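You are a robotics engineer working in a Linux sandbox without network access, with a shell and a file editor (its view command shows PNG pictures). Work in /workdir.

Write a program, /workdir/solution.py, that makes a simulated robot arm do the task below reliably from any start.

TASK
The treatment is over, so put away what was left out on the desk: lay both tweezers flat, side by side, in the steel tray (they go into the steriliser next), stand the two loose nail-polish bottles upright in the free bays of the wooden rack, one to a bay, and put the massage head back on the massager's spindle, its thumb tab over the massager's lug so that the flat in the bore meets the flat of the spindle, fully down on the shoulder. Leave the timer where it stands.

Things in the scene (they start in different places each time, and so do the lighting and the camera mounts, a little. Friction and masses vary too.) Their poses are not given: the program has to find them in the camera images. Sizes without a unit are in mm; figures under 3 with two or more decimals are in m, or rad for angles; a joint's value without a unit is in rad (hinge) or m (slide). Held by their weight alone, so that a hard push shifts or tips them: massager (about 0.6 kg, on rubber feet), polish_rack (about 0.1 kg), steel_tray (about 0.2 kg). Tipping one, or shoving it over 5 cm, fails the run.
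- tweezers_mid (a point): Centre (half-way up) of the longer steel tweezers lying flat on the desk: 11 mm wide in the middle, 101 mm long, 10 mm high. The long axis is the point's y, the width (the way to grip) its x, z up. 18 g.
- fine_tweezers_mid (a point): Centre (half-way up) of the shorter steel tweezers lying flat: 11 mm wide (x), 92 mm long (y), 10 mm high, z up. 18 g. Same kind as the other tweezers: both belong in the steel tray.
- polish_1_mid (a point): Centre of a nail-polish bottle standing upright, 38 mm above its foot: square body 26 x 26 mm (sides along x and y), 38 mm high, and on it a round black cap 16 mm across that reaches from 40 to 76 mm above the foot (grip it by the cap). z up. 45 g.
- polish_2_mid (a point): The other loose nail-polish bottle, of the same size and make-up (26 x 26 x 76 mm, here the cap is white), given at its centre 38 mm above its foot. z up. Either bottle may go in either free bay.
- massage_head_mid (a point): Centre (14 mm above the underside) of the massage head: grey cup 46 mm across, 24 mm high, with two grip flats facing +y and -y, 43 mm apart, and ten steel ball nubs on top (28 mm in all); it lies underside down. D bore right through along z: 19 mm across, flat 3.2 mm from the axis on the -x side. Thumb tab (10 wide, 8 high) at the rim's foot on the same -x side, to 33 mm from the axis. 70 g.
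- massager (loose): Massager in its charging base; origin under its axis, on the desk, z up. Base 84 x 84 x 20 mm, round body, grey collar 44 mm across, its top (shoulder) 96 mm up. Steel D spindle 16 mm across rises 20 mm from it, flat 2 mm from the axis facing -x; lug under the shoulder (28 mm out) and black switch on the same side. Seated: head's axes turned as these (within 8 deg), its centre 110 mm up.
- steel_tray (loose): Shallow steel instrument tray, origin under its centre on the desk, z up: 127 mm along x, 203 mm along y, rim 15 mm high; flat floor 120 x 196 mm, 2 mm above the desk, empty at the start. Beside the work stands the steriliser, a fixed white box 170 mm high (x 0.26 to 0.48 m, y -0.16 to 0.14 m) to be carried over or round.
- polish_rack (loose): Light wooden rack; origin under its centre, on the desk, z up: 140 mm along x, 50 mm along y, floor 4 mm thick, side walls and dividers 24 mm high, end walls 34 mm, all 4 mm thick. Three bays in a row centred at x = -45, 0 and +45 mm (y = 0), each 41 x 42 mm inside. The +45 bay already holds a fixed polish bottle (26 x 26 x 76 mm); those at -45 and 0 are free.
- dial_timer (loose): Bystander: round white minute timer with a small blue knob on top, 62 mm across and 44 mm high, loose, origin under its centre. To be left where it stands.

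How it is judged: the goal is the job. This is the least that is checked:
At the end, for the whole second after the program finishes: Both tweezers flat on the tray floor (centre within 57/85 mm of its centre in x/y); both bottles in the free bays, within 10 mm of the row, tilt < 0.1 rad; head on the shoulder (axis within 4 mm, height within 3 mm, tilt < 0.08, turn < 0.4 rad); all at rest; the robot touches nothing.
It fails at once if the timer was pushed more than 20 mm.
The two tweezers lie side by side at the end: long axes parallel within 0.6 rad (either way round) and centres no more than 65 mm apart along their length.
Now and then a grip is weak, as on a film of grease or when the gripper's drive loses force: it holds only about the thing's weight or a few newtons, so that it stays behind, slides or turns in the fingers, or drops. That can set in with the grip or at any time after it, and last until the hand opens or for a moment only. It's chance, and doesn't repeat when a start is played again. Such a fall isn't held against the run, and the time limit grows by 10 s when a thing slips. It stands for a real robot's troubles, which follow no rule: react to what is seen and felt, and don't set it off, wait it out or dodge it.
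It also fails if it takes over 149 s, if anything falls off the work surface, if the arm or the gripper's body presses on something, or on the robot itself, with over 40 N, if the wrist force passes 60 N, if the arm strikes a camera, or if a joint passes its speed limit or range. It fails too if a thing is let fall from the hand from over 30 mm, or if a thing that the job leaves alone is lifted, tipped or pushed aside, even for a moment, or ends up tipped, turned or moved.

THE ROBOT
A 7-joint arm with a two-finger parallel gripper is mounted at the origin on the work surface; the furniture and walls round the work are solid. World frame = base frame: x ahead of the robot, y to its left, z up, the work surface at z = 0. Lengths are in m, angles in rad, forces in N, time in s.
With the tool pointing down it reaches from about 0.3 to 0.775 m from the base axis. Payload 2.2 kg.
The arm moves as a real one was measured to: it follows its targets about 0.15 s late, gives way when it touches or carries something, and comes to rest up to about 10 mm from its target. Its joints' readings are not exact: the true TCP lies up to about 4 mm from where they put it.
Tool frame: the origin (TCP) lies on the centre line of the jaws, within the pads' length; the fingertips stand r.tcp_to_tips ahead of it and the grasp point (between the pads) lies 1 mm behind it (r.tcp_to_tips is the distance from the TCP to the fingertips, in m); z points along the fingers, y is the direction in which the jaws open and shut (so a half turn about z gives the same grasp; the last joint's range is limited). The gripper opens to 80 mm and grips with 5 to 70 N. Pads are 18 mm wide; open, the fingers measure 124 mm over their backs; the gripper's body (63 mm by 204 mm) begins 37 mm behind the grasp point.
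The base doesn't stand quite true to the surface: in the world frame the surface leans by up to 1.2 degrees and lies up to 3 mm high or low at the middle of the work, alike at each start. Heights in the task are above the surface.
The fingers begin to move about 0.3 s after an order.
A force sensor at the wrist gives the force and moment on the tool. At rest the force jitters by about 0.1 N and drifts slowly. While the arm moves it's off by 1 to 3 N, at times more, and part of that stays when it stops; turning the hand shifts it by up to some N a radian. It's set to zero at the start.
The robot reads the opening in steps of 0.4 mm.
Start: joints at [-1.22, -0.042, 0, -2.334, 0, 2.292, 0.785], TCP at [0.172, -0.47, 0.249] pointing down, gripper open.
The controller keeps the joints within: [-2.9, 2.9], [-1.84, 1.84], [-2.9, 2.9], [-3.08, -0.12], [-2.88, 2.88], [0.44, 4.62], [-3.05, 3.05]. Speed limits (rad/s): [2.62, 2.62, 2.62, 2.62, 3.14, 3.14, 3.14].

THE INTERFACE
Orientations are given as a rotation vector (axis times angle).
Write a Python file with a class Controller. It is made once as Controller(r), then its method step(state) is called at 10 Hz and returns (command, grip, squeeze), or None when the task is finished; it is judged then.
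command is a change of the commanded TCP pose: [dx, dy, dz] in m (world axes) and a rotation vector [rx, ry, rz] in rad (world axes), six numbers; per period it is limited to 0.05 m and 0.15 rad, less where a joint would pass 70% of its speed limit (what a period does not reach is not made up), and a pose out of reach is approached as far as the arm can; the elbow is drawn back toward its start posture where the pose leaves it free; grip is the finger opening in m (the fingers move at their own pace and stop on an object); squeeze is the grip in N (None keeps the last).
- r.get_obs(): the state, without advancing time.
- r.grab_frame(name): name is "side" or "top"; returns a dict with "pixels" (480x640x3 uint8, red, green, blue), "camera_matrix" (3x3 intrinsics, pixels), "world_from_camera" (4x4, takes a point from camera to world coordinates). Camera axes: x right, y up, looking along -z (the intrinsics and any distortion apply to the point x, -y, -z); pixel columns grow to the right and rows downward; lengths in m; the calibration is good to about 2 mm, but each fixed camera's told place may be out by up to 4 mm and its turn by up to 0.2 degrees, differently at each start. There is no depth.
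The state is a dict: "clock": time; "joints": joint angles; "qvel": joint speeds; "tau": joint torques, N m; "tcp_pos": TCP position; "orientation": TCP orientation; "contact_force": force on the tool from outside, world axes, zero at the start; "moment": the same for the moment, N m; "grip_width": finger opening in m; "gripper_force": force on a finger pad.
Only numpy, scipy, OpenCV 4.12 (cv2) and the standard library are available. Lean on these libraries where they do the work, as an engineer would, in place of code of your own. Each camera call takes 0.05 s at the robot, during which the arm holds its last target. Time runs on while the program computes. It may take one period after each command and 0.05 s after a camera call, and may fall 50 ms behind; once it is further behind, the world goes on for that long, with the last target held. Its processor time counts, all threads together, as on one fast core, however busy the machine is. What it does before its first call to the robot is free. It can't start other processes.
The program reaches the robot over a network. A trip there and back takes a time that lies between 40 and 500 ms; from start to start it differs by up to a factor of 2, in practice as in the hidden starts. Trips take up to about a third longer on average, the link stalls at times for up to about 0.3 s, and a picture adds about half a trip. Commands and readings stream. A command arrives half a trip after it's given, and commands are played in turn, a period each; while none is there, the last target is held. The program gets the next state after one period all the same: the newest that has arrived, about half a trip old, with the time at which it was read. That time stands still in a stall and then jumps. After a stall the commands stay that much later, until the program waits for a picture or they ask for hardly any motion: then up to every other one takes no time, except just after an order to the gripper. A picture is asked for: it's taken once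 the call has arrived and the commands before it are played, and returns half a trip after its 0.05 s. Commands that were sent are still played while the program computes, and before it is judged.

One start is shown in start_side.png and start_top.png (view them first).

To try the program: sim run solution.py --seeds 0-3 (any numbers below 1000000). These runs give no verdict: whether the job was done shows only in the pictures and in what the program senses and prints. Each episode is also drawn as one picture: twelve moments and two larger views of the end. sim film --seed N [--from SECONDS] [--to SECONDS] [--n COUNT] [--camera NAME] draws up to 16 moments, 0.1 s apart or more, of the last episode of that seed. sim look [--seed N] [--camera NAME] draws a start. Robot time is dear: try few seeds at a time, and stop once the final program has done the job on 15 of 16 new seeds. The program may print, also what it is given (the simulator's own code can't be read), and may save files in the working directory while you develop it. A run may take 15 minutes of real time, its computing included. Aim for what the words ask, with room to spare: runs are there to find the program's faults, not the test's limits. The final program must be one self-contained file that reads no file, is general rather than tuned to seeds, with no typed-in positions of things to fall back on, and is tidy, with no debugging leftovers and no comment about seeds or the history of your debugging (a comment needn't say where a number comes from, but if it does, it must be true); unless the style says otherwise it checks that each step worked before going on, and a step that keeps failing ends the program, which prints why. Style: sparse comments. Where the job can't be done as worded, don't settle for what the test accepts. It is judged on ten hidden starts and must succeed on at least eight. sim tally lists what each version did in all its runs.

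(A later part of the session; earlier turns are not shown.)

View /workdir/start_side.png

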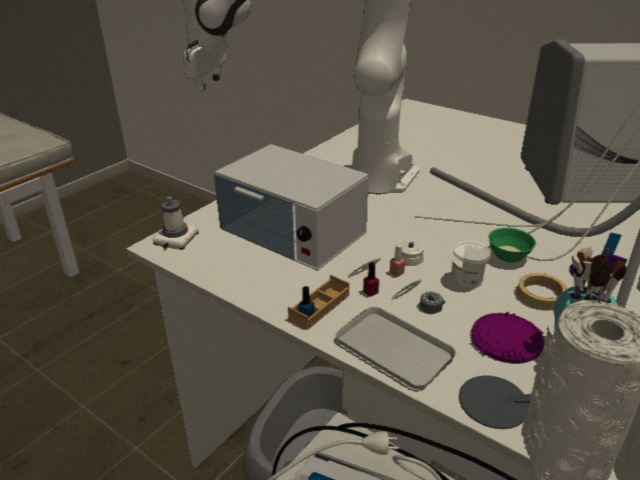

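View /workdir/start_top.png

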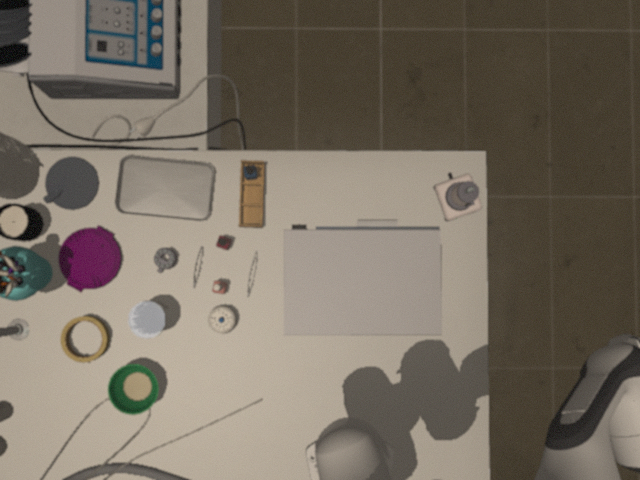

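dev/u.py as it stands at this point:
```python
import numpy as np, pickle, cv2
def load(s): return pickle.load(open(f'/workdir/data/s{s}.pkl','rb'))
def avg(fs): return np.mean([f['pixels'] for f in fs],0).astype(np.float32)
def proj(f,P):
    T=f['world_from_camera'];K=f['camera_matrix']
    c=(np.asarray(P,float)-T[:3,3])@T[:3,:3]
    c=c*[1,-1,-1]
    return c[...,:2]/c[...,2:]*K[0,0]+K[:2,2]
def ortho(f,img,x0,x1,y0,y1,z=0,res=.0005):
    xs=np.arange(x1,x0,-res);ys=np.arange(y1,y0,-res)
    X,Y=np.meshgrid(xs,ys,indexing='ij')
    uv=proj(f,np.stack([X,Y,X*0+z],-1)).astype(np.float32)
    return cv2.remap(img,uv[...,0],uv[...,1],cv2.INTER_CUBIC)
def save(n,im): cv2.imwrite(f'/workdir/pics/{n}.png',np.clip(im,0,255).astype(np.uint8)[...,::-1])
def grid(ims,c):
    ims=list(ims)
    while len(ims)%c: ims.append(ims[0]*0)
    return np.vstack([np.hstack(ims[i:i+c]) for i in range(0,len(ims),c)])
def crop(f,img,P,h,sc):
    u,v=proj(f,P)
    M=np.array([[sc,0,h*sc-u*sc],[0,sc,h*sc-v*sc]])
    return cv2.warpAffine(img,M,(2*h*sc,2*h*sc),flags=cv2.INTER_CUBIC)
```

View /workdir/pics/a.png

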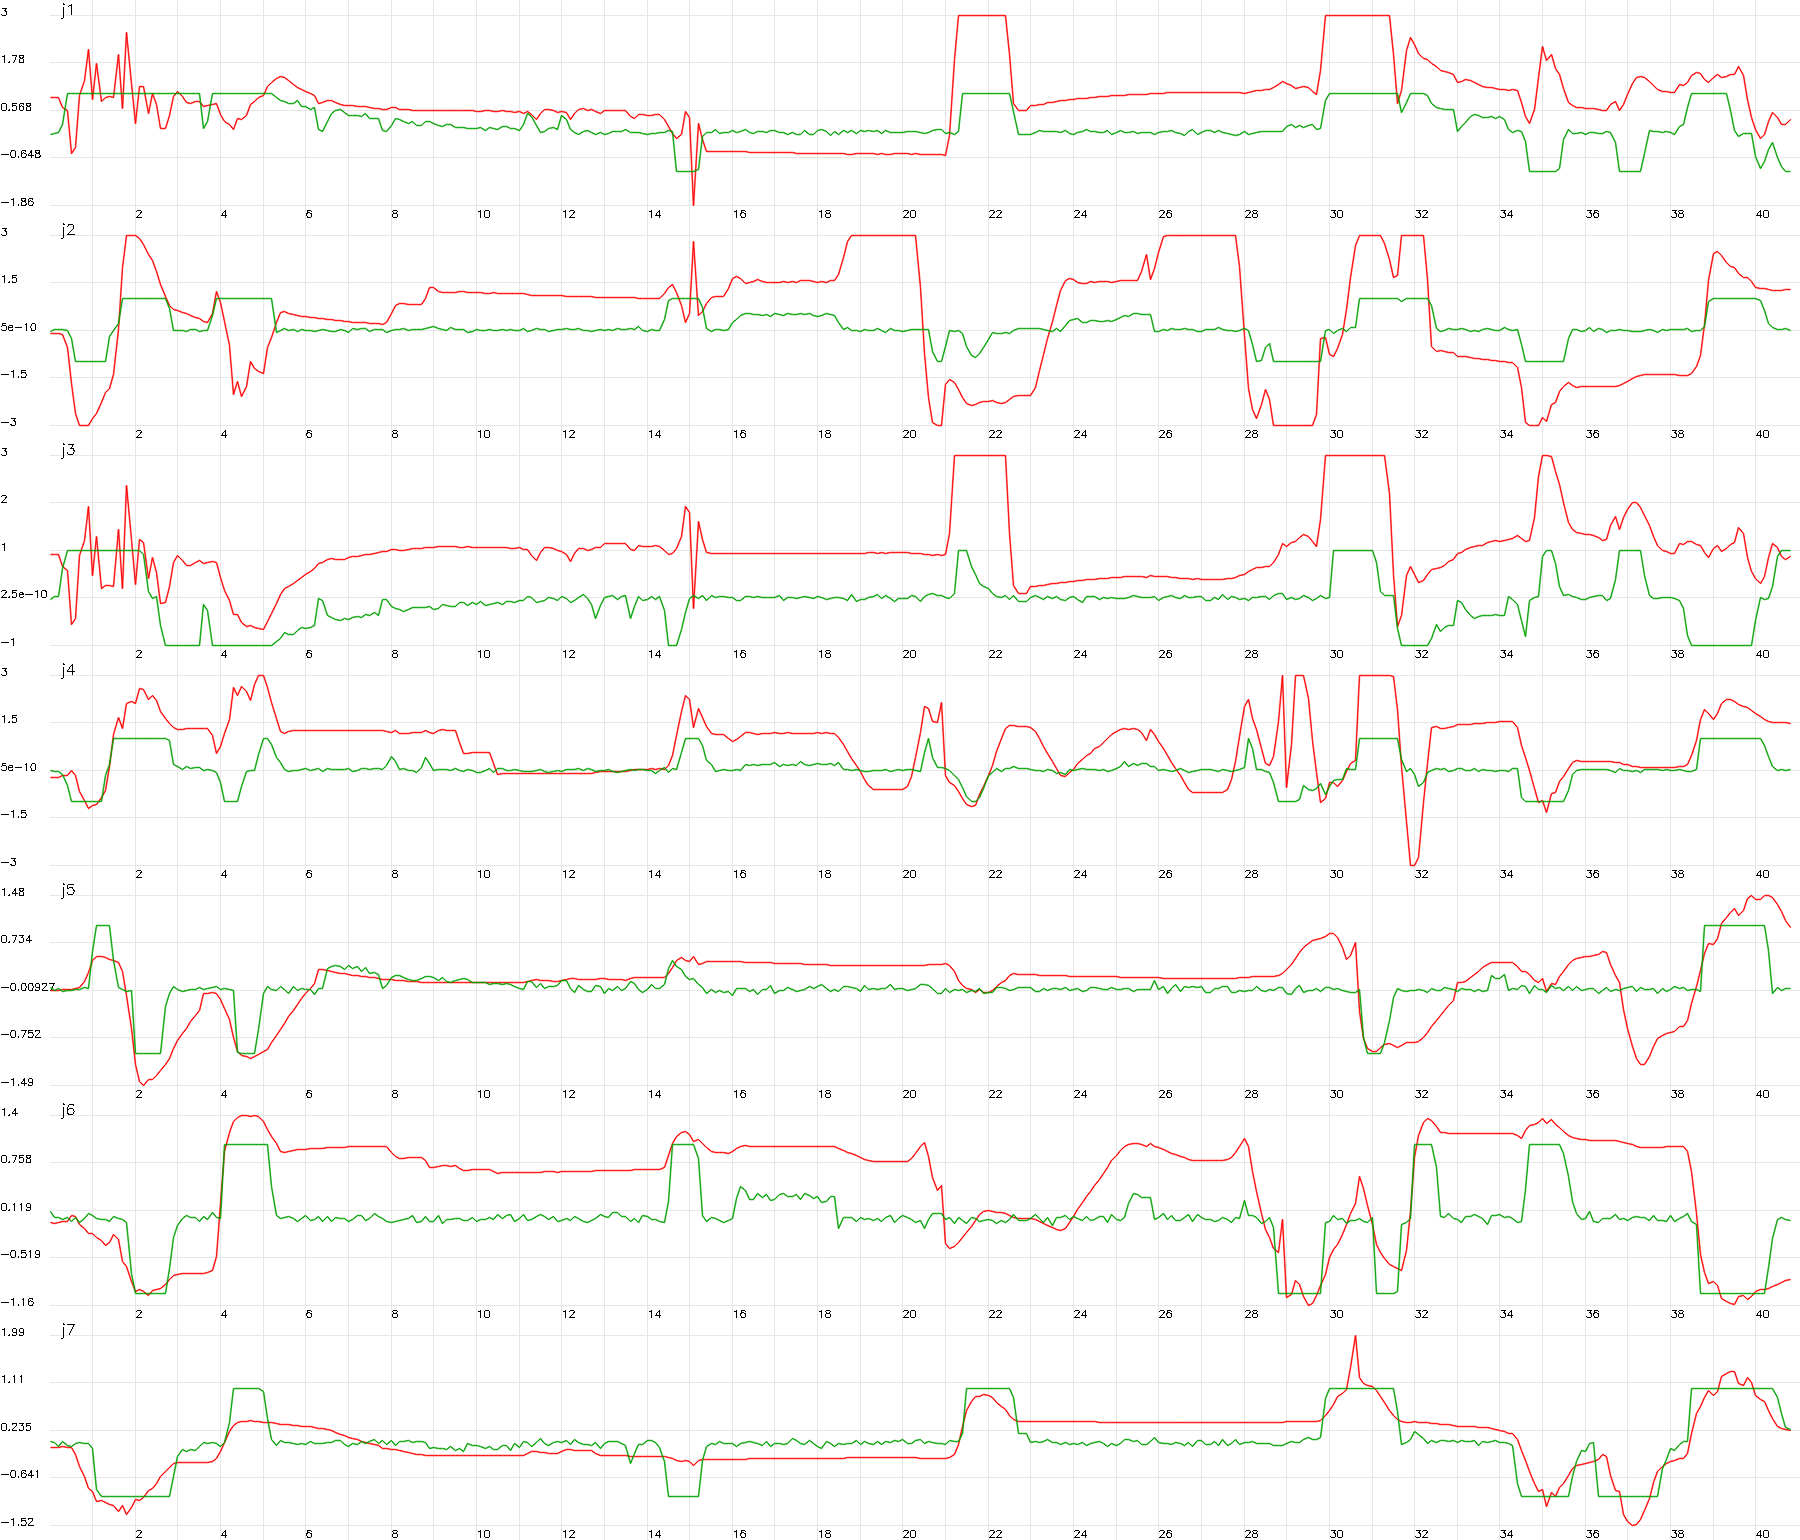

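```bash
cd /workdir/dev; cat > vis.py <<'E'
import cv2
import numpy as np
from scipy.optimize import least_squares
from scipy.spatial.transform import Rotation as Rot

cv2.setNumThreads(1)
MM = 1e-3


def pose(x=0., y=0., z=0., yaw=0., pitch=0., roll=0.):
    T = np.eye(4)
    T[:3, :3] = Rot.from_euler('ZYX', [yaw, pitch, roll]).as_matrix()
    T[:3, 3] = x, y, z
    return T


def twist(v):
    T = np.eye(4)
    T[:3, :3] = Rot.from_rotvec(v[3:]).as_matrix()
    T[:3, 3] = v[:3]
    return T


def apply(T, points):
    return np.asarray(points) @ T[:3, :3].T + T[:3, 3]


def yaw_of(T):
    return np.arctan2(T[1, 0], T[0, 0])


def wrap(angle, period=2 * np.pi):
    return (angle + period / 2) % period - period / 2


def rect(w, h, x=0, y=0, round_by=0):
    signs = np.array([[1, 1], [-1, 1], [-1, -1], [1, -1]])
    if not round_by:
        return signs * [w / 2, h / 2] + [x, y]
    arcs = [s * [w / 2 - round_by, h / 2 - round_by] + round_by * np.array([np.cos(a), np.sin(a)])
            for k, s in enumerate(signs) for a in np.linspace(k, k + 1, 4) * np.pi / 2]
    return np.array(arcs) + [x, y]


def disc(r, x=0, y=0, n=20, flat=np.inf):
    a = np.linspace(-1, 1, n, endpoint=False) * np.pi
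    if flat < r:
        a = np.linspace(-1, 1, n) * np.arccos(-flat / r)
    return r * np.c_[np.cos(a), np.sin(a)] + [x, y]


class Shape:
    """Convex prisms (outline, z0, z1, material, layer[, top outline]) in mm, painted by layer and distance."""

    def __init__(self, *prisms):
        faces, owner, self.layer = [], [], []
        for k, (low, z0, z1, material, layer, *high) in enumerate(prisms):
            a = np.c_[low, np.full(len(low), z0)] * MM
            b = np.c_[high[0] if high else low, np.full(len(low), z1)] * MM
            sides = list(np.stack([a, np.roll(a, -1, 0), np.roll(b, -1, 0), b], 1)) + [a[::-1]] if z1 > z0 else []
            faces += sides + [b]
            owner += [(k, material, layer)] * (len(sides) + 1)
        self.part, self.material, self.layer = np.array(owner).T
        self.points = np.vstack(faces)
        self.ends = np.cumsum([0] + [len(f) for f in faces])
        self.centres = np.array([f.mean(0) for f in faces])
        self.part_centres = np.array([self.centres[self.part == k].mean(0) for k in self.part])
        normals = np.array([np.cross(f - f[0], np.roll(f, -1, 0) - f[0]).sum(0) for f in faces])
        self.normals = normals / np.linalg.norm(normals, axis=1, keepdims=True)


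def bottle_prisms(x=0, z=0, material=0, layer=0):
    return [(rect(26, 26, x, 0, 3), z, z + 38, material, layer),
            (disc(8, x, n=12), z + 39, z + 76, material + 1, layer + 1)]


BOTTLE = Shape(*bottle_prisms())
RACK = Shape((rect(140, 50), 0, 4, 0, 0),
             *[(rect(4, 50, x), 0, 34, 1, 1) for x in (-68, 68)],
             *[(rect(4, 42, x), 4, 24, 1, 1) for x in (-22.5, 22.5)],
             *[(rect(22, 4, x, y), 0, 24, 1, 1) for x in range(-55, 56, 22) for y in (-23, 23)],
             *bottle_prisms(45, 4, 2, 1))
HEAD = Shape((rect(12, 10, -27), 0, 8, 0, 0),
             (np.clip(disc(23, n=32), [-23, -21.5], [23, 21.5]), 0, 24, 0, 1),
             (disc(9.5, flat=3.2, n=12), 24, 24, 1, 2),
             *[(disc(3.2, *c, n=8), 26, 26, 2, 3) for c in disc(16.5, n=10)])
MASSAGER = Shape((rect(14, 7, 48), 6, 13, 0, 0),
                 (rect(84, 84, round_by=8), 3, 15, 1, 1),
                 (rect(84, 84, round_by=8), 15, 20, 1, 2, rect(76, 76, round_by=6)),
                 (disc(30), 20, 32, 2, 3),
                 (disc(25), 32, 86, 3, 4, disc(21.5)),
                 (rect(8, 8, -24), 88, 95, 2, 5),
                 (disc(22), 86, 96, 2, 6),
                 (disc(8, flat=2, n=10), 96, 116, 4, 7))
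_rim, _floor = rect(127, 203, round_by=20), rect(114, 190, round_by=15)
TRAY = Shape((_rim, 0, 15, 0, 0), (_floor, 5, 5, 1, 1))


def tweezers_shape(length):
    s = np.linspace(-1, 1, 9)
    y, x = s * length / 2, 1 + 4 * (1 - s ** 2)
    return Shape(*[(np.array([[k * x[i] + .6, y[i]], [k * x[i + 1] + .6, y[i + 1]],
                              [k * x[i + 1] - .6, y[i + 1]], [k * x[i] - .6, y[i]]]), 2, 8, 0, 0)
                   for i in range(8) for k in (-1, 1)])


TWEEZERS = tweezers_shape(96)


class View:
    SUB = 4

    def __init__(self, image, K, T):
        self.image, self.K, self.T = np.float32(image), K, T

    def project(self, points):
        c = (np.asarray(points) - self.T[:3, 3]) @ self.T[:3, :3] * [1, -1, -1]
        return c[..., :2] / c[..., 2:] * self.K[0, 0] + self.K[:2, 2]

    def plan(self, z):
        """The picture rectified on to the plane at height z; rows run along x, columns along y."""
        cells = np.float32([[0, 0], [0, 200], [200, 0], [200, 200]])
        pixels = self.project(np.c_[cell_xy(cells[:, ::-1]), np.full(4, z)])
        H = cv2.getPerspectiveTransform(cells, np.float32(pixels))
        return cv2.warpPerspective(self.image, H, GRID[::-1], flags=cv2.INTER_CUBIC | cv2.WARP_INVERSE_MAP,
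                                   borderMode=cv2.BORDER_REPLICATE)

    def window(self, shape, T):
        uv = self.project(apply(T, shape.points))
        lo = np.clip(np.floor(uv.min(0)) - 6, 0, [636, 476]).astype(int)
        return lo, np.clip(np.ceil(uv.max(0)) + 7, lo + 4, [640, 480]).astype(int)

    def render(self, shape, T, window):
        """Per pixel: the cover of each material, and that cover times the surface normal."""
        lo, hi = window
        w, h = hi - lo
        uv = np.int32(((self.project(apply(T, shape.points)) - lo + .5) * self.SUB - .5) * 16 + .5)
        eye = (self.T[:3, 3] - T[:3, 3]) @ T[:3, :3]
        facing = np.flatnonzero(((eye - shape.centres) * shape.normals).sum(1) > 0)
        depth = np.linalg.norm(eye - shape.part_centres[facing], axis=1)
        ids = np.zeros((h * self.SUB, w * self.SUB), np.int32)
        for f in facing[np.lexsort((-depth, shape.layer[facing]))].tolist():
            cv2.fillConvexPoly(ids, uv[shape.ends[f]:shape.ends[f + 1]], f + 1, shift=4)
        n = len(shape.material)
        table = np.zeros((n + 1, shape.material.max() + 1, 4), np.float32)
        table[np.arange(1, n + 1), shape.material] = np.c_[np.ones(n), shape.normals @ T[:3, :3].T]
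        layers = [cv2.resize(table[:, m].take(ids, axis=0), (w, h), interpolation=cv2.INTER_AREA) for m in range(table.shape[1])]
        return cv2.GaussianBlur(np.dstack(layers), (5, 5), BLUR).reshape(w * h, -1)

    def compare(self, shape, T, window):
        """Colours the rendering to suit the picture, before a background spread in from round it."""
        lo, hi = window
        image = np.sqrt(self.image[lo[1]:hi[1], lo[0]:hi[0]].clip(0) + 10)
        basis = self.render(shape, T, window)
        cover = basis[:, ::4].sum(1).reshape(image.shape[:2])
        outside = np.float32(cover < .03)[..., None]
        spread = lambda a: cv2.GaussianBlur(a, (0, 0), 1.8).reshape(*cover.shape, -1) + 1e-3 * a.mean((0, 1))
        back = (spread(image * outside) / (spread(outside) + 1e-9)).reshape(-1, 3)
        near = cv2.dilate(np.uint8(cover > .03), np.ones((3, 3))).ravel() > 0
        seen, back = image.reshape(-1, 3)[near], back[near]
        A = np.float64(basis[near])
        target = seen - (1 - A[:, ::4].sum(1, keepdims=True)) * back
        ridge = np.diag(np.tile([1e-4, .05, .05, .05], A.shape[1] // 4))
        weight = np.ones((len(A), 1))
        for _ in range(2):
            colours = np.linalg.solve((A * weight).T @ A + ridge, (A * weight).T @ target)
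            error = target - A @ colours
            weight = 1 / (1 + (error ** 2).sum(1, keepdims=True) / 1.5)
        paint = lambda b: b[near] @ colours + (1 - b[near, ::4].sum(1, keepdims=True)) * back
        return error, weight, paint, colours, near, seen


BLUR = .75
CELL, ORIGIN, GRID = 1.5 * MM, np.array([.2, -.36]), (330, 630)


def cell_xy(cell):
    return ORIGIN + np.asarray(cell) * CELL


def fit(views, shape, T, axes=(0, 1, 5), rounds=6):
    """Gauss-Newton fit of a shape's pose (shifts along the desk's axes, turns about the shape's origin)."""
    size = np.abs(shape.points[:, :2]).max()
    steps = np.diag([.8 * MM] * 3 + [.8 * MM / size] * 3)[list(axes)]

    def moved(T, v):
        U = twist(np.r_[0, 0, 0, v[3:]]) @ T
        U[:3, 3] = T[:3, 3] + v[:3]
        return U

    for _ in range(rounds):
        rows, errors = [], []
        for view in views:
            window = view.window(shape, T)
            error, weight, paint = view.compare(shape, T, window)[:3]
            root = np.sqrt(weight)
            slopes = [paint(view.render(shape, moved(T, s), window) ) - paint(view.render(shape, moved(T, -s), window)) for s in steps]
            rows.append(np.stack([(d * root).ravel() / 2 for d in slopes], 1))
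            errors.append((error * root).ravel())
        J, e = np.vstack(rows), np.concatenate(errors)
        delta = np.clip(1.3 * np.linalg.solve(J.T @ J + 1e-2 * np.eye(len(axes)), J.T @ e), -3, 3)
        T = moved(T, delta @ steps)
        if np.abs(delta).max() < .12:
            break
    return T


def peaks(score, count, gap=12):
    score, found = score.copy(), []
    for _ in range(count):
        cell = np.unravel_index(np.argmax(score), score.shape)
        found.append((cell, score[cell]))
        cv2.circle(score, (int(cell[1]), int(cell[0])), gap, float(score.min()), -1)
    return found
E
python3 -c "
from u import *
# colours relative to desk
np.set_printoptions(precision=2,suppress=True,linewidth=200)
ims=[]
for s in (0,2,5,6,8,11,14,17,13,9):
    d=load(s);f=d['top'][0];im=avg(d['top'])
    o=ortho(f,im,.31,.48,.17,.43,z=.02,res=.0004);ims.append(o/np.median(o,(0,1))*200)
save('a',grid(ims,3))
"
```

View /workdir/pics/a.png

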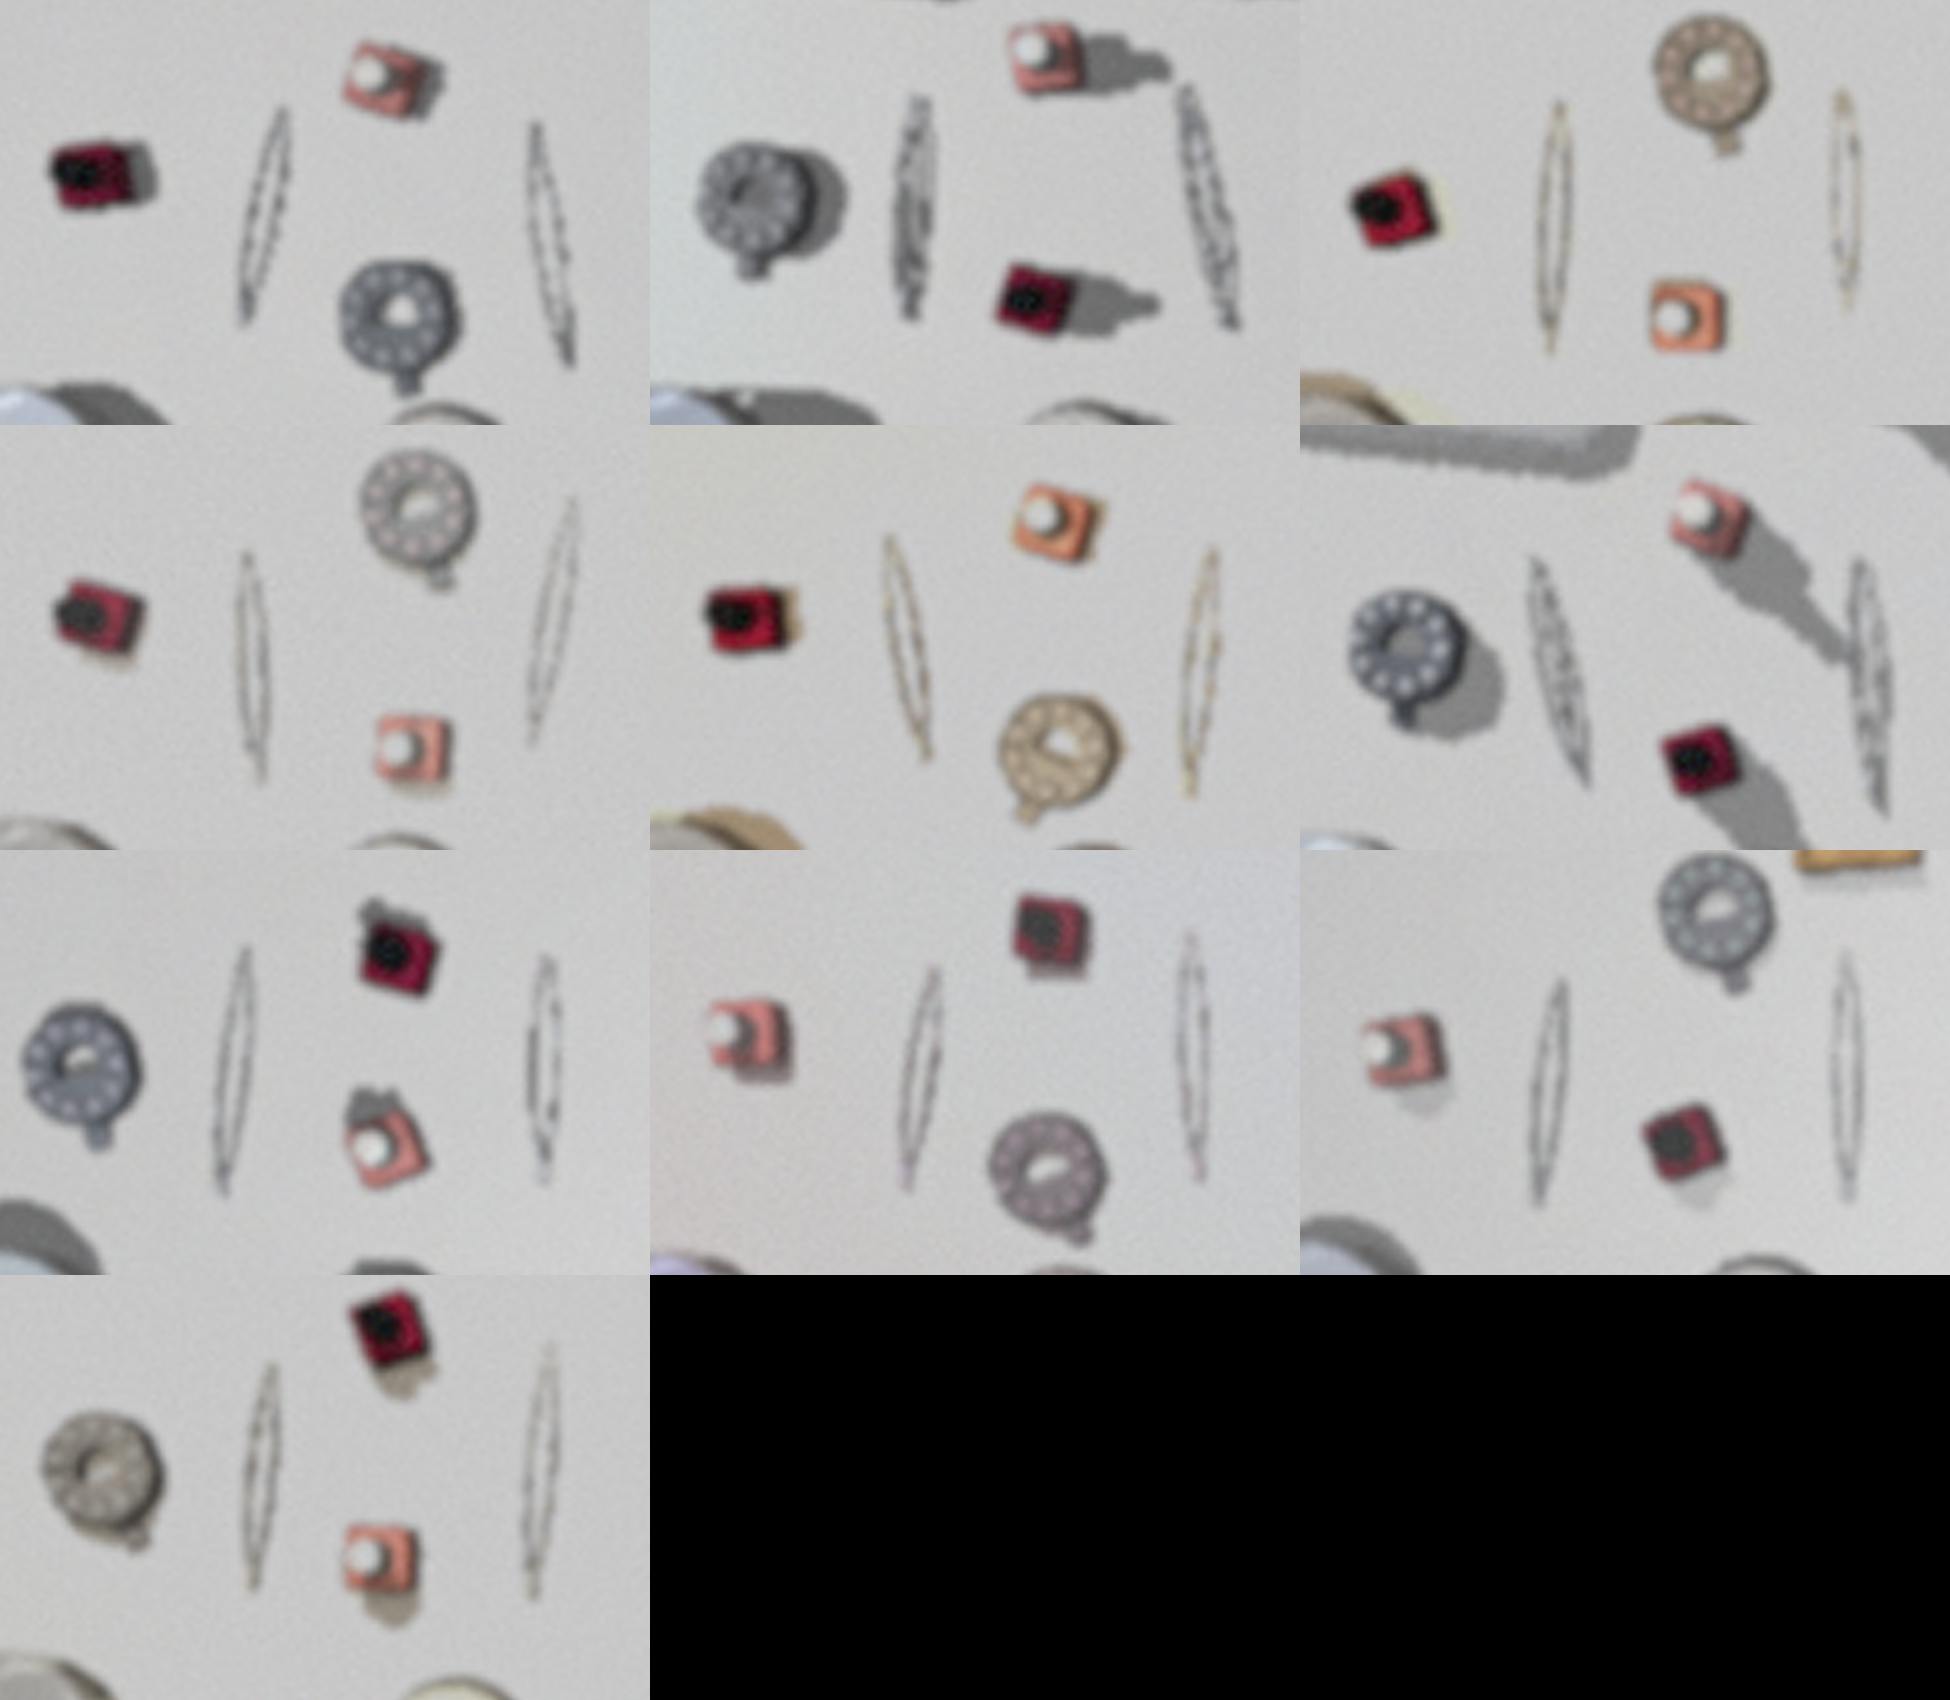

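```bash
cd /workdir/dev; cat > det.py <<'E'
from vis import *
TIMER = Shape((disc(31), 0, 33, 0, 0), (disc(6, n=8), 33, 44, 1, 1))


def stamp(draw, half, yaw=0.):
    """A template on the plan's grid: draw(x, y) takes the thing's own coordinates in mm."""
    i = np.arange(-int(half * MM / CELL), int(half * MM / CELL) + 1) * CELL / MM
    X, Y = np.meshgrid(i, i, indexing='ij')
    c, s = np.cos(yaw), np.sin(yaw)
    return cv2.GaussianBlur(np.float32(draw(c * X + s * Y, c * Y - s * X)), (0, 0), .8)


def tints(view, z):
    """Log brightness, log red/green and log green/blue of the plan, against those of the desk."""
    log = np.log(view.plan(z).clip(0) + 8)
    log -= np.median(log[70:280:4, 330:520:4], (0, 1))
    return log.mean(2), log[..., 0] - log[..., 1], log[..., 1] - log[..., 2]


def blobs(mask, least, most):
    n, labels, stats, _ = cv2.connectedComponentsWithStats(np.uint8(mask & ON_DESK))
    area = stats[:, cv2.CC_STAT_AREA] * (CELL / MM) ** 2
    return [np.argwhere(labels == k) for k in np.argsort(-area) if k and least < area[k] < most]


def near(xy, radius):
    return np.linalg.norm(CELLS - xy, axis=-1) < radius


CELLS = cell_xy(np.stack(np.indices(GRID), -1))
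ON_DESK = (CELLS[..., 0] > .23) & (CELLS[..., 0] < .66) & (CELLS[..., 1] > -.31) & (CELLS[..., 1] < .54)


def misfit(views, shape, T):
    """The share of the picture's contrast round the shape that the shape leaves unexplained."""
    shares = []
    for view in views:
        error, _, _, _, _, seen = view.compare(shape, T, view.window(shape, T))
        shares.append((error ** 2).sum() / (((seen - seen.mean(0)) ** 2).sum() + .1 * seen.size))
    return np.mean(shares)


def best_fit(views, shape, guesses, keep=1, **kw):
    ranked = sorted(guesses, key=lambda T: misfit(views, shape, T))[:keep]
    return min((fit(views, shape, T, **kw) for T in ranked), key=lambda T: misfit(views, shape, T))


def find_rack(top):
    _, a, b = tints(top, .015)
    wood = cv2.morphologyEx(np.uint8((a > .08) & (b > .3) & (a < 1.2 * b)), cv2.MORPH_CLOSE, np.ones((5, 5)))
    for cells in blobs(wood > 0, 4000, 13000):
        centre, sides, angle = cv2.minAreaRect(np.float32(cells))
        if max(sides) > 2 * min(sides):
            yaw = np.radians(angle + 90 * (sides[1] > sides[0]))
            return best_fit([top], RACK, [pose(*cell_xy(centre), 0, yaw + k * np.pi) for k in (0, 1)])


def find_bottles(top):
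    _, a, b = tints(top, .03)
    red = cv2.morphologyEx(np.uint8((a > .25) & (a > 1.1 * b)), cv2.MORPH_CLOSE, np.ones((3, 3)))
    found = {}
    for cells in blobs(red > 0, 300, 2000):
        name = 'dark' if np.percentile(a[tuple(cells.T)], 75) > .85 else 'pale'
        xy = cell_xy(cv2.minAreaRect(np.float32(cells))[0])
        print(name, len(cells), np.percentile(a[tuple(cells.T)], 75).round(2), np.median(b[tuple(cells.T)]).round(2), end=';')
        found.setdefault(name, best_fit([top], BOTTLE, [pose(*xy, 0, y) for y in (-.52, 0, .52)]))
    return found


def dark_discs(top, z, radius, count):
    light, a, b = tints(top, z)
    template = stamp(lambda x, y: np.hypot(x, y) > radius, radius + 8)
    score = cv2.matchTemplate(cv2.copyMakeBorder(light, *[len(template) // 2] * 4, cv2.BORDER_REPLICATE), template, cv2.TM_CCOEFF_NORMED)
    grey = cv2.blur(np.abs(a), (15, 15)) < .2
    return [(cell_xy(c), s) for c, s in peaks(score * (ON_DESK & grey), count)]
E
cat > t1.py <<'E'
from u import load,avg,save,grid
from det import *
import time
np.set_printoptions(precision=3,suppress=True,linewidth=200)
for s in range(20):
    d=load(s);top,side=[View(avg(d[n]),d[n][0]['camera_matrix'],d[n][0]['world_from_camera']) for n in ('top','side')]
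    t=time.time();T=find_rack(top);print(s,T[:2,3],yaw_of(T).round(2),misfit([top],RACK,T).round(2),round(time.time()-t,2))
    t=time.time();B=find_bottles(top);print([(k,T[:2,3],yaw_of(T).round(2),misfit([top],BOTTLE,T).round(2)) for k,T in B.items()],round(time.time()-t,2))
    print('   ',[(*xy.round(3).tolist(),round(float(s),2)) for xy,s in dark_discs(top,.02,23,4)],[(*xy.round(3).tolist(),round(float(s),2)) for xy,s in dark_discs(top,.05,30,4)])
E
OMP_NUM_THREADS=1 python3 t1.py | sed 's/np.float64//g;s/array//g'
```

```text
0 [0.559 0.209] -0.1 0.09 0.04
dark 223 0.99 -0.28;[('dark', ([0.409, 0.389]), (0.05), (0.06))] 0.02
    [(0.353, 0.269, 0.82), (0.614, 0.207, 0.65), (0.449, 0.273, 0.63), (0.3, 0.38, 0.6)] [(0.54, -0.225, 0.83), (0.355, 0.266, 0.69), (0.293, 0.38, 0.61), (0.544, -0.243, 0.54)]
1 [0.542 0.209] 0.01 0.09 0.05
dark 221 1.12 -0.38;[('dark', ([0.408, 0.392]), (-0.24), (0.06))] 0.02
    [(0.349, 0.273, 0.86), (0.533, -0.231, 0.73), (0.446, 0.278, 0.63), (0.594, 0.219, 0.63)] [(0.536, -0.231, 0.81), (0.352, 0.266, 0.7), (0.274, -0.156, 0.54), (0.596, 0.207, 0.52)]
2 [0.556 0.208] -0.07 0.17 0.04
dark 213 1.0 -0.27;pale 135 0.35 0.01;[('dark', ([0.36 , 0.273]), (-0.25), (0.06)), ('pale', ([0.456, 0.272]), (0.08), (0.08))] 0.04
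    [(0.398, 0.378, 0.76), (0.454, 0.258, 0.64), (0.611, 0.207, 0.6), (0.274, 0.374, 0.58)] [(0.396, 0.375, 0.81), (0.528, -0.228, 0.71), (0.29, 0.357, 0.69), (0.527, -0.246, 0.61)]
3 [0.542 0.201] 0.01 0.08 0.04
dark 196 1.09 -0.36;[('dark', ([0.447, 0.264]), (-0.38), (0.04))] 0.02
    [(0.407, 0.383, 0.81), (0.594, 0.21, 0.66), (0.55, -0.24, 0.62), (0.365, 0.266, 0.58)] [(0.55, -0.24, 0.78), (0.402, 0.377, 0.71), (0.593, 0.2, 0.56), (0.299, 0.387, 0.51)]
4 [0.547 0.203] -0.01 0.08 0.04
dark 218 1.23 -0.23;pale 162 0.38 0.12;[('dark', ([0.36 , 0.271]), (-0.13), (0.05)), ('pale', ([0.442, 0.271]), (0.37), (0.05))] 0.04
    [(0.395, 0.387, 0.78), (0.546, -0.229, 0.62), (0.44, 0.273, 0.6), (0.599, 0.215, 0.6)] [(0.55, -0.228, 0.83), (0.39, 0.383, 0.69), (0.498, 0.202, 0.66), (0.288, 0.395, 0.62)]
5 [ 0.516 -0.228] -0.05 0.06 0.04
dark 233 1.3 -0.25;pale 181 0.37 0.16;[('dark', ([0.395, 0.389]), (0.29), (0.05)), ('pale', ([0.353, 0.275]), (-0.01), (0.1))] 0.04
    [(0.45, 0.264, 0.83), (0.568, -0.236, 0.7), (0.352, 0.278, 0.61), (0.534, 0.195, 0.59)] [(0.536, 0.201, 0.85), (0.444, 0.261, 0.71), (0.566, -0.22, 0.6), (0.281, 0.117, 0.57)]
6 [ 0.551 -0.245] 0.08 0.07 0.05
pale 186 0.66 -0.11;[('pale', ([0.402, 0.388]), (-0.33), (0.07))] 0.02
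    [(0.444, 0.261, 0.8), (0.6, -0.242, 0.76), (0.552, 0.204, 0.67), (0.35, 0.263, 0.61)] [(0.556, 0.202, 0.82), (0.59, -0.232, 0.75), (0.44, 0.258, 0.72), (0.29, 0.398, 0.58)]
7 [0.547 0.211] -0.04 0.07 0.04
dark 225 1.18 -0.26;pale 150 0.41 0.09;[('dark', ([0.404, 0.387]), (0.05), (0.07)), ('pale', ([0.352, 0.272]), (-0.41), (0.06))] 0.04
    [(0.446, 0.269, 0.85), (0.6, 0.219, 0.63), (0.551, -0.232, 0.59), (0.349, 0.273, 0.59)] [(0.554, -0.229, 0.86), (0.442, 0.27, 0.69), (0.298, 0.398, 0.55), (0.278, -0.162, 0.54)]
8 [ 0.52  -0.239] -0.04 0.06 0.04
dark 243 1.28 -0.21;pale 178 0.4 0.18;[('dark', ([0.401, 0.388]), (0.05), (0.07)), ('pale', ([0.441, 0.268]), (-0.28), (0.05))] 0.04
    [(0.35, 0.266, 0.77), (0.572, -0.246, 0.68), (0.444, 0.269, 0.58), (0.552, 0.195, 0.57)] [(0.551, 0.201, 0.76), (0.352, 0.266, 0.69), (0.293, 0.387, 0.61), (0.57, -0.236, 0.57)]
9 [ 0.52  -0.237] -0.08 0.08 0.05
dark 219 1.13 -0.22;pale 156 0.39 0.1;[('dark', ([0.456, 0.271]), (0.34), (0.04)), ('pale', ([0.366, 0.278]), (-0.01), (0.09))] 0.04
    [(0.4, 0.387, 0.79), (0.361, 0.278, 0.66), (0.551, 0.212, 0.61), (0.574, -0.249, 0.59)] [(0.396, 0.381, 0.74), (0.552, 0.21, 0.7), (0.266, 0.396, 0.64), (0.472, -0.22, 0.57)]
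10 [0.55  0.202] -0.03 0.08 0.04
pale 150 0.5 -0.11;[('pale', ([0.364, 0.269]), (-0.11), (0.02))] 0.02
    [(0.407, 0.387, 0.85), (0.6, 0.202, 0.75), (0.542, -0.22, 0.65), (0.367, 0.273, 0.63)] [(0.533, -0.22, 0.82), (0.402, 0.381, 0.73), (0.588, 0.198, 0.72), (0.232, -0.144, 0.51)]
11 [ 0.556 -0.236] 0.02 0.18 0.05
dark 217 1.0 -0.28;[('dark', ([0.345, 0.267]), (0.33), (0.04))] 0.02
    [(0.53, 0.202, 0.72), (0.388, 0.384, 0.72), (0.43, 0.252, 0.63), (0.254, 0.218, 0.6)] [(0.533, 0.207, 0.81), (0.383, 0.374, 0.79), (0.262, 0.225, 0.65), (0.242, 0.366, 0.59)]
12 [0.547 0.204] 0.01 0.08 0.04
dark 200 1.18 -0.3;pale 171 0.39 0.07;[('dark', ([0.364, 0.276]), (-0.09), (0.04)), ('pale', ([0.4  , 0.397]), (0.21), (0.04))] 0.04
    [(0.452, 0.273, 0.83), (0.556, -0.222, 0.71), (0.604, 0.206, 0.64), (0.406, 0.396, 0.57)] [(0.554, -0.222, 0.82), (0.448, 0.272, 0.7), (0.293, 0.405, 0.57), (0.278, -0.156, 0.56)]
13 [0.543 0.211] 0.07 0.05 0.05
pale 147 0.51 -0.1;[('pale', ([0.363, 0.274]), (0.37), (0.02))] 0.02
    [(0.455, 0.263, 0.84), (0.594, 0.215, 0.77), (0.396, 0.386, 0.65), (0.358, 0.279, 0.64)] [(0.558, -0.223, 0.83), (0.582, 0.21, 0.74), (0.449, 0.264, 0.7), (0.515, 0.207, 0.55)]
14 [ 0.538 -0.231] -0.08 0.07 0.05
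dark 211 1.11 -0.33;[('dark', ([0.437, 0.269]), (-0.23), (0.05))] 0.02
    [(0.394, 0.396, 0.83), (0.59, -0.242, 0.68), (0.365, 0.276, 0.68), (0.338, -0.208, 0.6)] [(0.546, 0.209, 0.82), (0.389, 0.39, 0.74), (0.592, -0.226, 0.6), (0.232, -0.136, 0.56)]
15 [ 0.537 -0.227] 0.07 0.05 0.05
pale 183 0.58 -0.09;[('pale', ([0.407, 0.389]), (-0.19), (0.08))] 0.02
    [(0.448, 0.269, 0.78), (0.587, -0.226, 0.72), (0.362, 0.272, 0.61), (0.402, 0.398, 0.6)] [(0.545, 0.201, 0.79), (0.443, 0.264, 0.72), (0.576, -0.213, 0.71), (0.294, 0.411, 0.57)]
16 [0.549 0.195] 0.04 0.08 0.05
dark 223 1.16 -0.19;pale 178 0.4 0.11;[('dark', ([0.44 , 0.268]), (0.16), (0.03)), ('pale', ([0.403, 0.384]), (0.16), (0.06))] 0.04
    [(0.35, 0.266, 0.83), (0.509, -0.232, 0.69), (0.602, 0.207, 0.62), (0.4, 0.387, 0.6)] [(0.512, -0.229, 0.82), (0.35, 0.266, 0.72), (0.278, 0.114, 0.55), (0.274, -0.163, 0.54)]
Traceback (most recent call last):
  File "/workdir/dev/t1.py", line 7, in <module>
    t=time.time();T=find_rack(top);print(s,T[:2,3],yaw_of(T).round(2),misfit([top],RACK,T).round(2),round(time.time()-t,2))
                                           ~^^^^^^
TypeError: 'NoneType' object is not subscriptable
```

```bash
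cd /workdir/dev; python3 - <<'E'
import re
s=open('det.py').read()
a=s.index('def tints');b=s.index('def blobs')
s=s[:a]+'''def tints(view, z):
    """Brightness, hue (degrees, red at 0) and strength of colour of the plan, with the desk as white."""
    plan = view.plan(z).clip(1)
    r, g, b = cv2.split(plan / np.median(plan[70:280:4, 330:520:4], (0, 1)))
    light = (r + g + b) / 3
    return light, np.degrees(np.arctan2(g - b, r - g)), np.hypot(r - g, g - b) / (light + .3)


'''+s[b:]
s=s.replace("_, a, b = tints(top, .015)","_, hue, vivid = tints(top, .015)").replace("(a > .08) & (b > .3) & (a < 1.2 * b)","(vivid > .14) & (hue > 20) & (hue < 110)")
s=s.replace("_, a, b = tints(top, .03)","light, hue, vivid = tints(top, .03)").replace("(a > .25) & (a > 1.1 * b)","(vivid > .14) & (abs(hue) < 32)")
s=s.replace("np.percentile(a[tuple(cells.T)], 75) > .85","np.median(light[tuple(cells.T)]) < .45").replace("np.percentile(a[tuple(cells.T)], 75).round(2), np.median(b[tuple(cells.T)]).round(2)","[round(float(np.median(m[tuple(cells.T)])),2) for m in (light,hue,vivid)]")
s=s.replace("light, a, b = tints(top, z)","light, _, vivid = tints(top, z)").replace("cv2.blur(np.abs(a), (15, 15)) < .2","cv2.blur(vivid, (15, 15)) < .2").replace("copyMakeBorder(light,","copyMakeBorder(np.log(light + .1),")
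s=s.replace("            yaw = np.radians","            print(len(cells),[round(float(np.median(m[tuple(cells.T)])),2) for m in (hue,vivid)],end=' ')\n            yaw = np.radians")
open('det.py','w').write(s)
E
sed -i '$d' t1.py; OMP_NUM_THREADS=1 python3 t1.py | sed 's/np.float64//g;s/array//g'
```

```text
2764 [43.87, 0.28] 0 [0.559 0.209] -0.1 0.09 0.06
dark 234 [0.24, -15.07, 0.4];pale 169 [0.61, 2.33, 0.22];[('dark', ([0.409, 0.389]), (0.06), (0.06)), ('pale', ([0.447, 0.276]), (-0.24), (0.12))] 0.03
2758 [54.17, 0.31] 1 [0.542 0.209] 0.0 0.09 0.06
dark 227 [0.28, -17.15, 0.5];pale 164 [0.61, 2.24, 0.24];[('dark', ([0.408, 0.392]), (-0.24), (0.07)), ('pale', ([0.446, 0.276]), (0.1), (0.14))] 0.04
2768 [54.36, 0.29] 2 [0.556 0.209] -0.07 0.17 0.04
dark 212 [0.25, -15.33, 0.42];pale 161 [0.57, 2.08, 0.23];[('dark', ([0.36 , 0.273]), (-0.23), (0.06)), ('pale', ([0.456, 0.272]), (0.08), (0.08))] 0.04
2756 [51.42, 0.28] 3 [0.542 0.201] 0.01 0.08 0.04
dark 205 [0.29, -15.34, 0.49];pale 169 [0.64, 2.3, 0.24];[('dark', ([0.447, 0.264]), (-0.38), (0.04)), ('pale', ([0.364, 0.265]), (0.1), (0.06))] 0.03
2821 [57.6, 0.33] 4 [0.547 0.203] -0.01 0.07 0.05
dark 233 [0.33, -9.57, 0.52];pale 201 [0.67, 14.67, 0.28];[('dark', ([0.36 , 0.271]), (-0.12), (0.05)), ('pale', ([0.442, 0.271]), (0.37), (0.05))] 0.04
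3069 [65.28, 0.34] 5 [ 0.516 -0.229] -0.05 0.06 0.04
pale 272 [0.47, -27.14, 0.41];dark 245 [0.32, -8.97, 0.61];pale 207 [0.67, 19.44, 0.28];[('pale', ([0.41 , 0.502]), (-0.06), (0.09)), ('dark', ([0.395, 0.389]), (0.3), (0.05))] 0.05
2849 [59.47, 0.26] 6 [ 0.55  -0.245] 0.08 0.07 0.05
dark 204 [0.41, -9.72, 0.32];pale 175 [0.73, 10.03, 0.21];[('dark', ([0.402, 0.388]), (-0.32), (0.07)), ('pale', ([0.35 , 0.265]), (-0.07), (0.1))] 0.03
2877 [53.05, 0.35] 7 [0.547 0.211] -0.04 0.07 0.04
dark 230 [0.28, -11.26, 0.51];pale 202 [0.64, 11.24, 0.28];[('dark', ([0.404, 0.387]), (0.09), (0.07)), ('pale', ([0.352, 0.272]), (-0.41), (0.05))] 0.03
3256 [71.77, 0.35] 8 [ 0.52  -0.239] -0.04 0.06 0.04
dark 255 [0.3, -8.1, 0.54];pale 214 [0.67, 20.44, 0.29];[('dark', ([0.401, 0.388]), (0.05), (0.07)), ('pale', ([0.441, 0.268]), (-0.28), (0.05))] 0.03
2986 [50.66, 0.33] 9 [ 0.52  -0.237] -0.08 0.08 0.06
dark 220 [0.29, -10.47, 0.46];pale 199 [0.63, 12.14, 0.26];[('dark', ([0.456, 0.271]), (0.34), (0.04)), ('pale', ([0.366, 0.278]), (0.01), (0.08))] 0.03
2734 [49.32, 0.27] 10 [0.55  0.202] -0.03 0.08 0.04
dark 170 [0.44, -12.69, 0.27];pale 144 [0.7, 2.34, 0.22];[('dark', ([0.364, 0.269]), (-0.11), (0.02)), ('pale', ([0.444, 0.269]), (0.3), (0.08))] 0.03
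2984 [48.0, 0.28] 11 [ 0.556 -0.236] 0.02 0.18 0.05
dark 220 [0.26, -15.53, 0.43];pale 173 [0.56, 2.12, 0.22];[('dark', ([0.345, 0.267]), (0.33), (0.04)), ('pale', ([0.442, 0.267]), (-0.42), (0.09))] 0.04
2733 [48.9, 0.32] 12 [0.547 0.204] 0.01 0.08 0.04
dark 216 [0.31, -12.61, 0.48];pale 199 [0.62, 8.96, 0.28];[('dark', ([0.364, 0.275]), (-0.08), (0.04)), ('pale', ([0.4  , 0.397]), (0.21), (0.04))] 0.03
2697 [51.04, 0.27] 13 [0.543 0.211] 0.07 0.05 0.05
dark 168 [0.41, -11.5, 0.26];pale 157 [0.64, 2.5, 0.21];[('dark', ([0.363, 0.274]), (0.37), (0.02)), ('pale', ([0.399, 0.389]), (0.2), (0.03))] 0.03
2842 [53.46, 0.27] 14 [ 0.538 -0.231] -0.08 0.07 0.05
dark 217 [0.31, -15.91, 0.46];pale 159 [0.66, 2.33, 0.25];[('dark', ([0.437, 0.269]), (-0.23), (0.05)), ('pale', ([0.36 , 0.275]), (0.39), (0.14))] 0.04
2865 [56.01, 0.28] 15 [ 0.537 -0.227] 0.07 0.05 0.05
pale 202 [0.48, -8.31, 0.32];pale 179 [0.77, 13.89, 0.21];[('pale', ([0.407, 0.39 ]), (-0.17), (0.08))] 0.03
2872 [55.44, 0.36] 16 [0.549 0.195] 0.04 0.08 0.05
dark 233 [0.29, -10.13, 0.47];pale 221 [0.57, 13.09, 0.28];[('dark', ([0.44 , 0.268]), (0.15), (0.03)), ('pale', ([0.403, 0.384]), (0.16), (0.06))] 0.04
2911 [39.1, 0.3] 17 [ 0.547 -0.243] 0.03 0.08 0.06
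pale 201 [0.64, 1.39, 0.24];dark 192 [0.42, -10.27, 0.27];[('pale', ([0.406, 0.391]), (0.07), (0.08)), ('dark', ([0.446, 0.269]), (-0.11), (0.04))] 0.03
2725 [57.52, 0.27] 18 [ 0.54  -0.238] 0.06 0.07 0.04
dark 217 [0.27, -16.12, 0.44];pale 166 [0.6, 2.3, 0.24];[('dark', ([0.36 , 0.275]), (0.1), (0.04)), ('pale', ([0.442, 0.272]), (-0.06), (0.1))] 0.04
2853 [45.15, 0.3] 19 [ 0.533 -0.225] -0.01 0.06 0.05
dark 180 [0.42, -11.43, 0.27];pale 155 [0.69, 2.31, 0.22];[('dark', ([0.407, 0.393]), (-0.12), (0.06)), ('pale', ([0.449, 0.275]), (-0.26), (0.05))] 0.04
```

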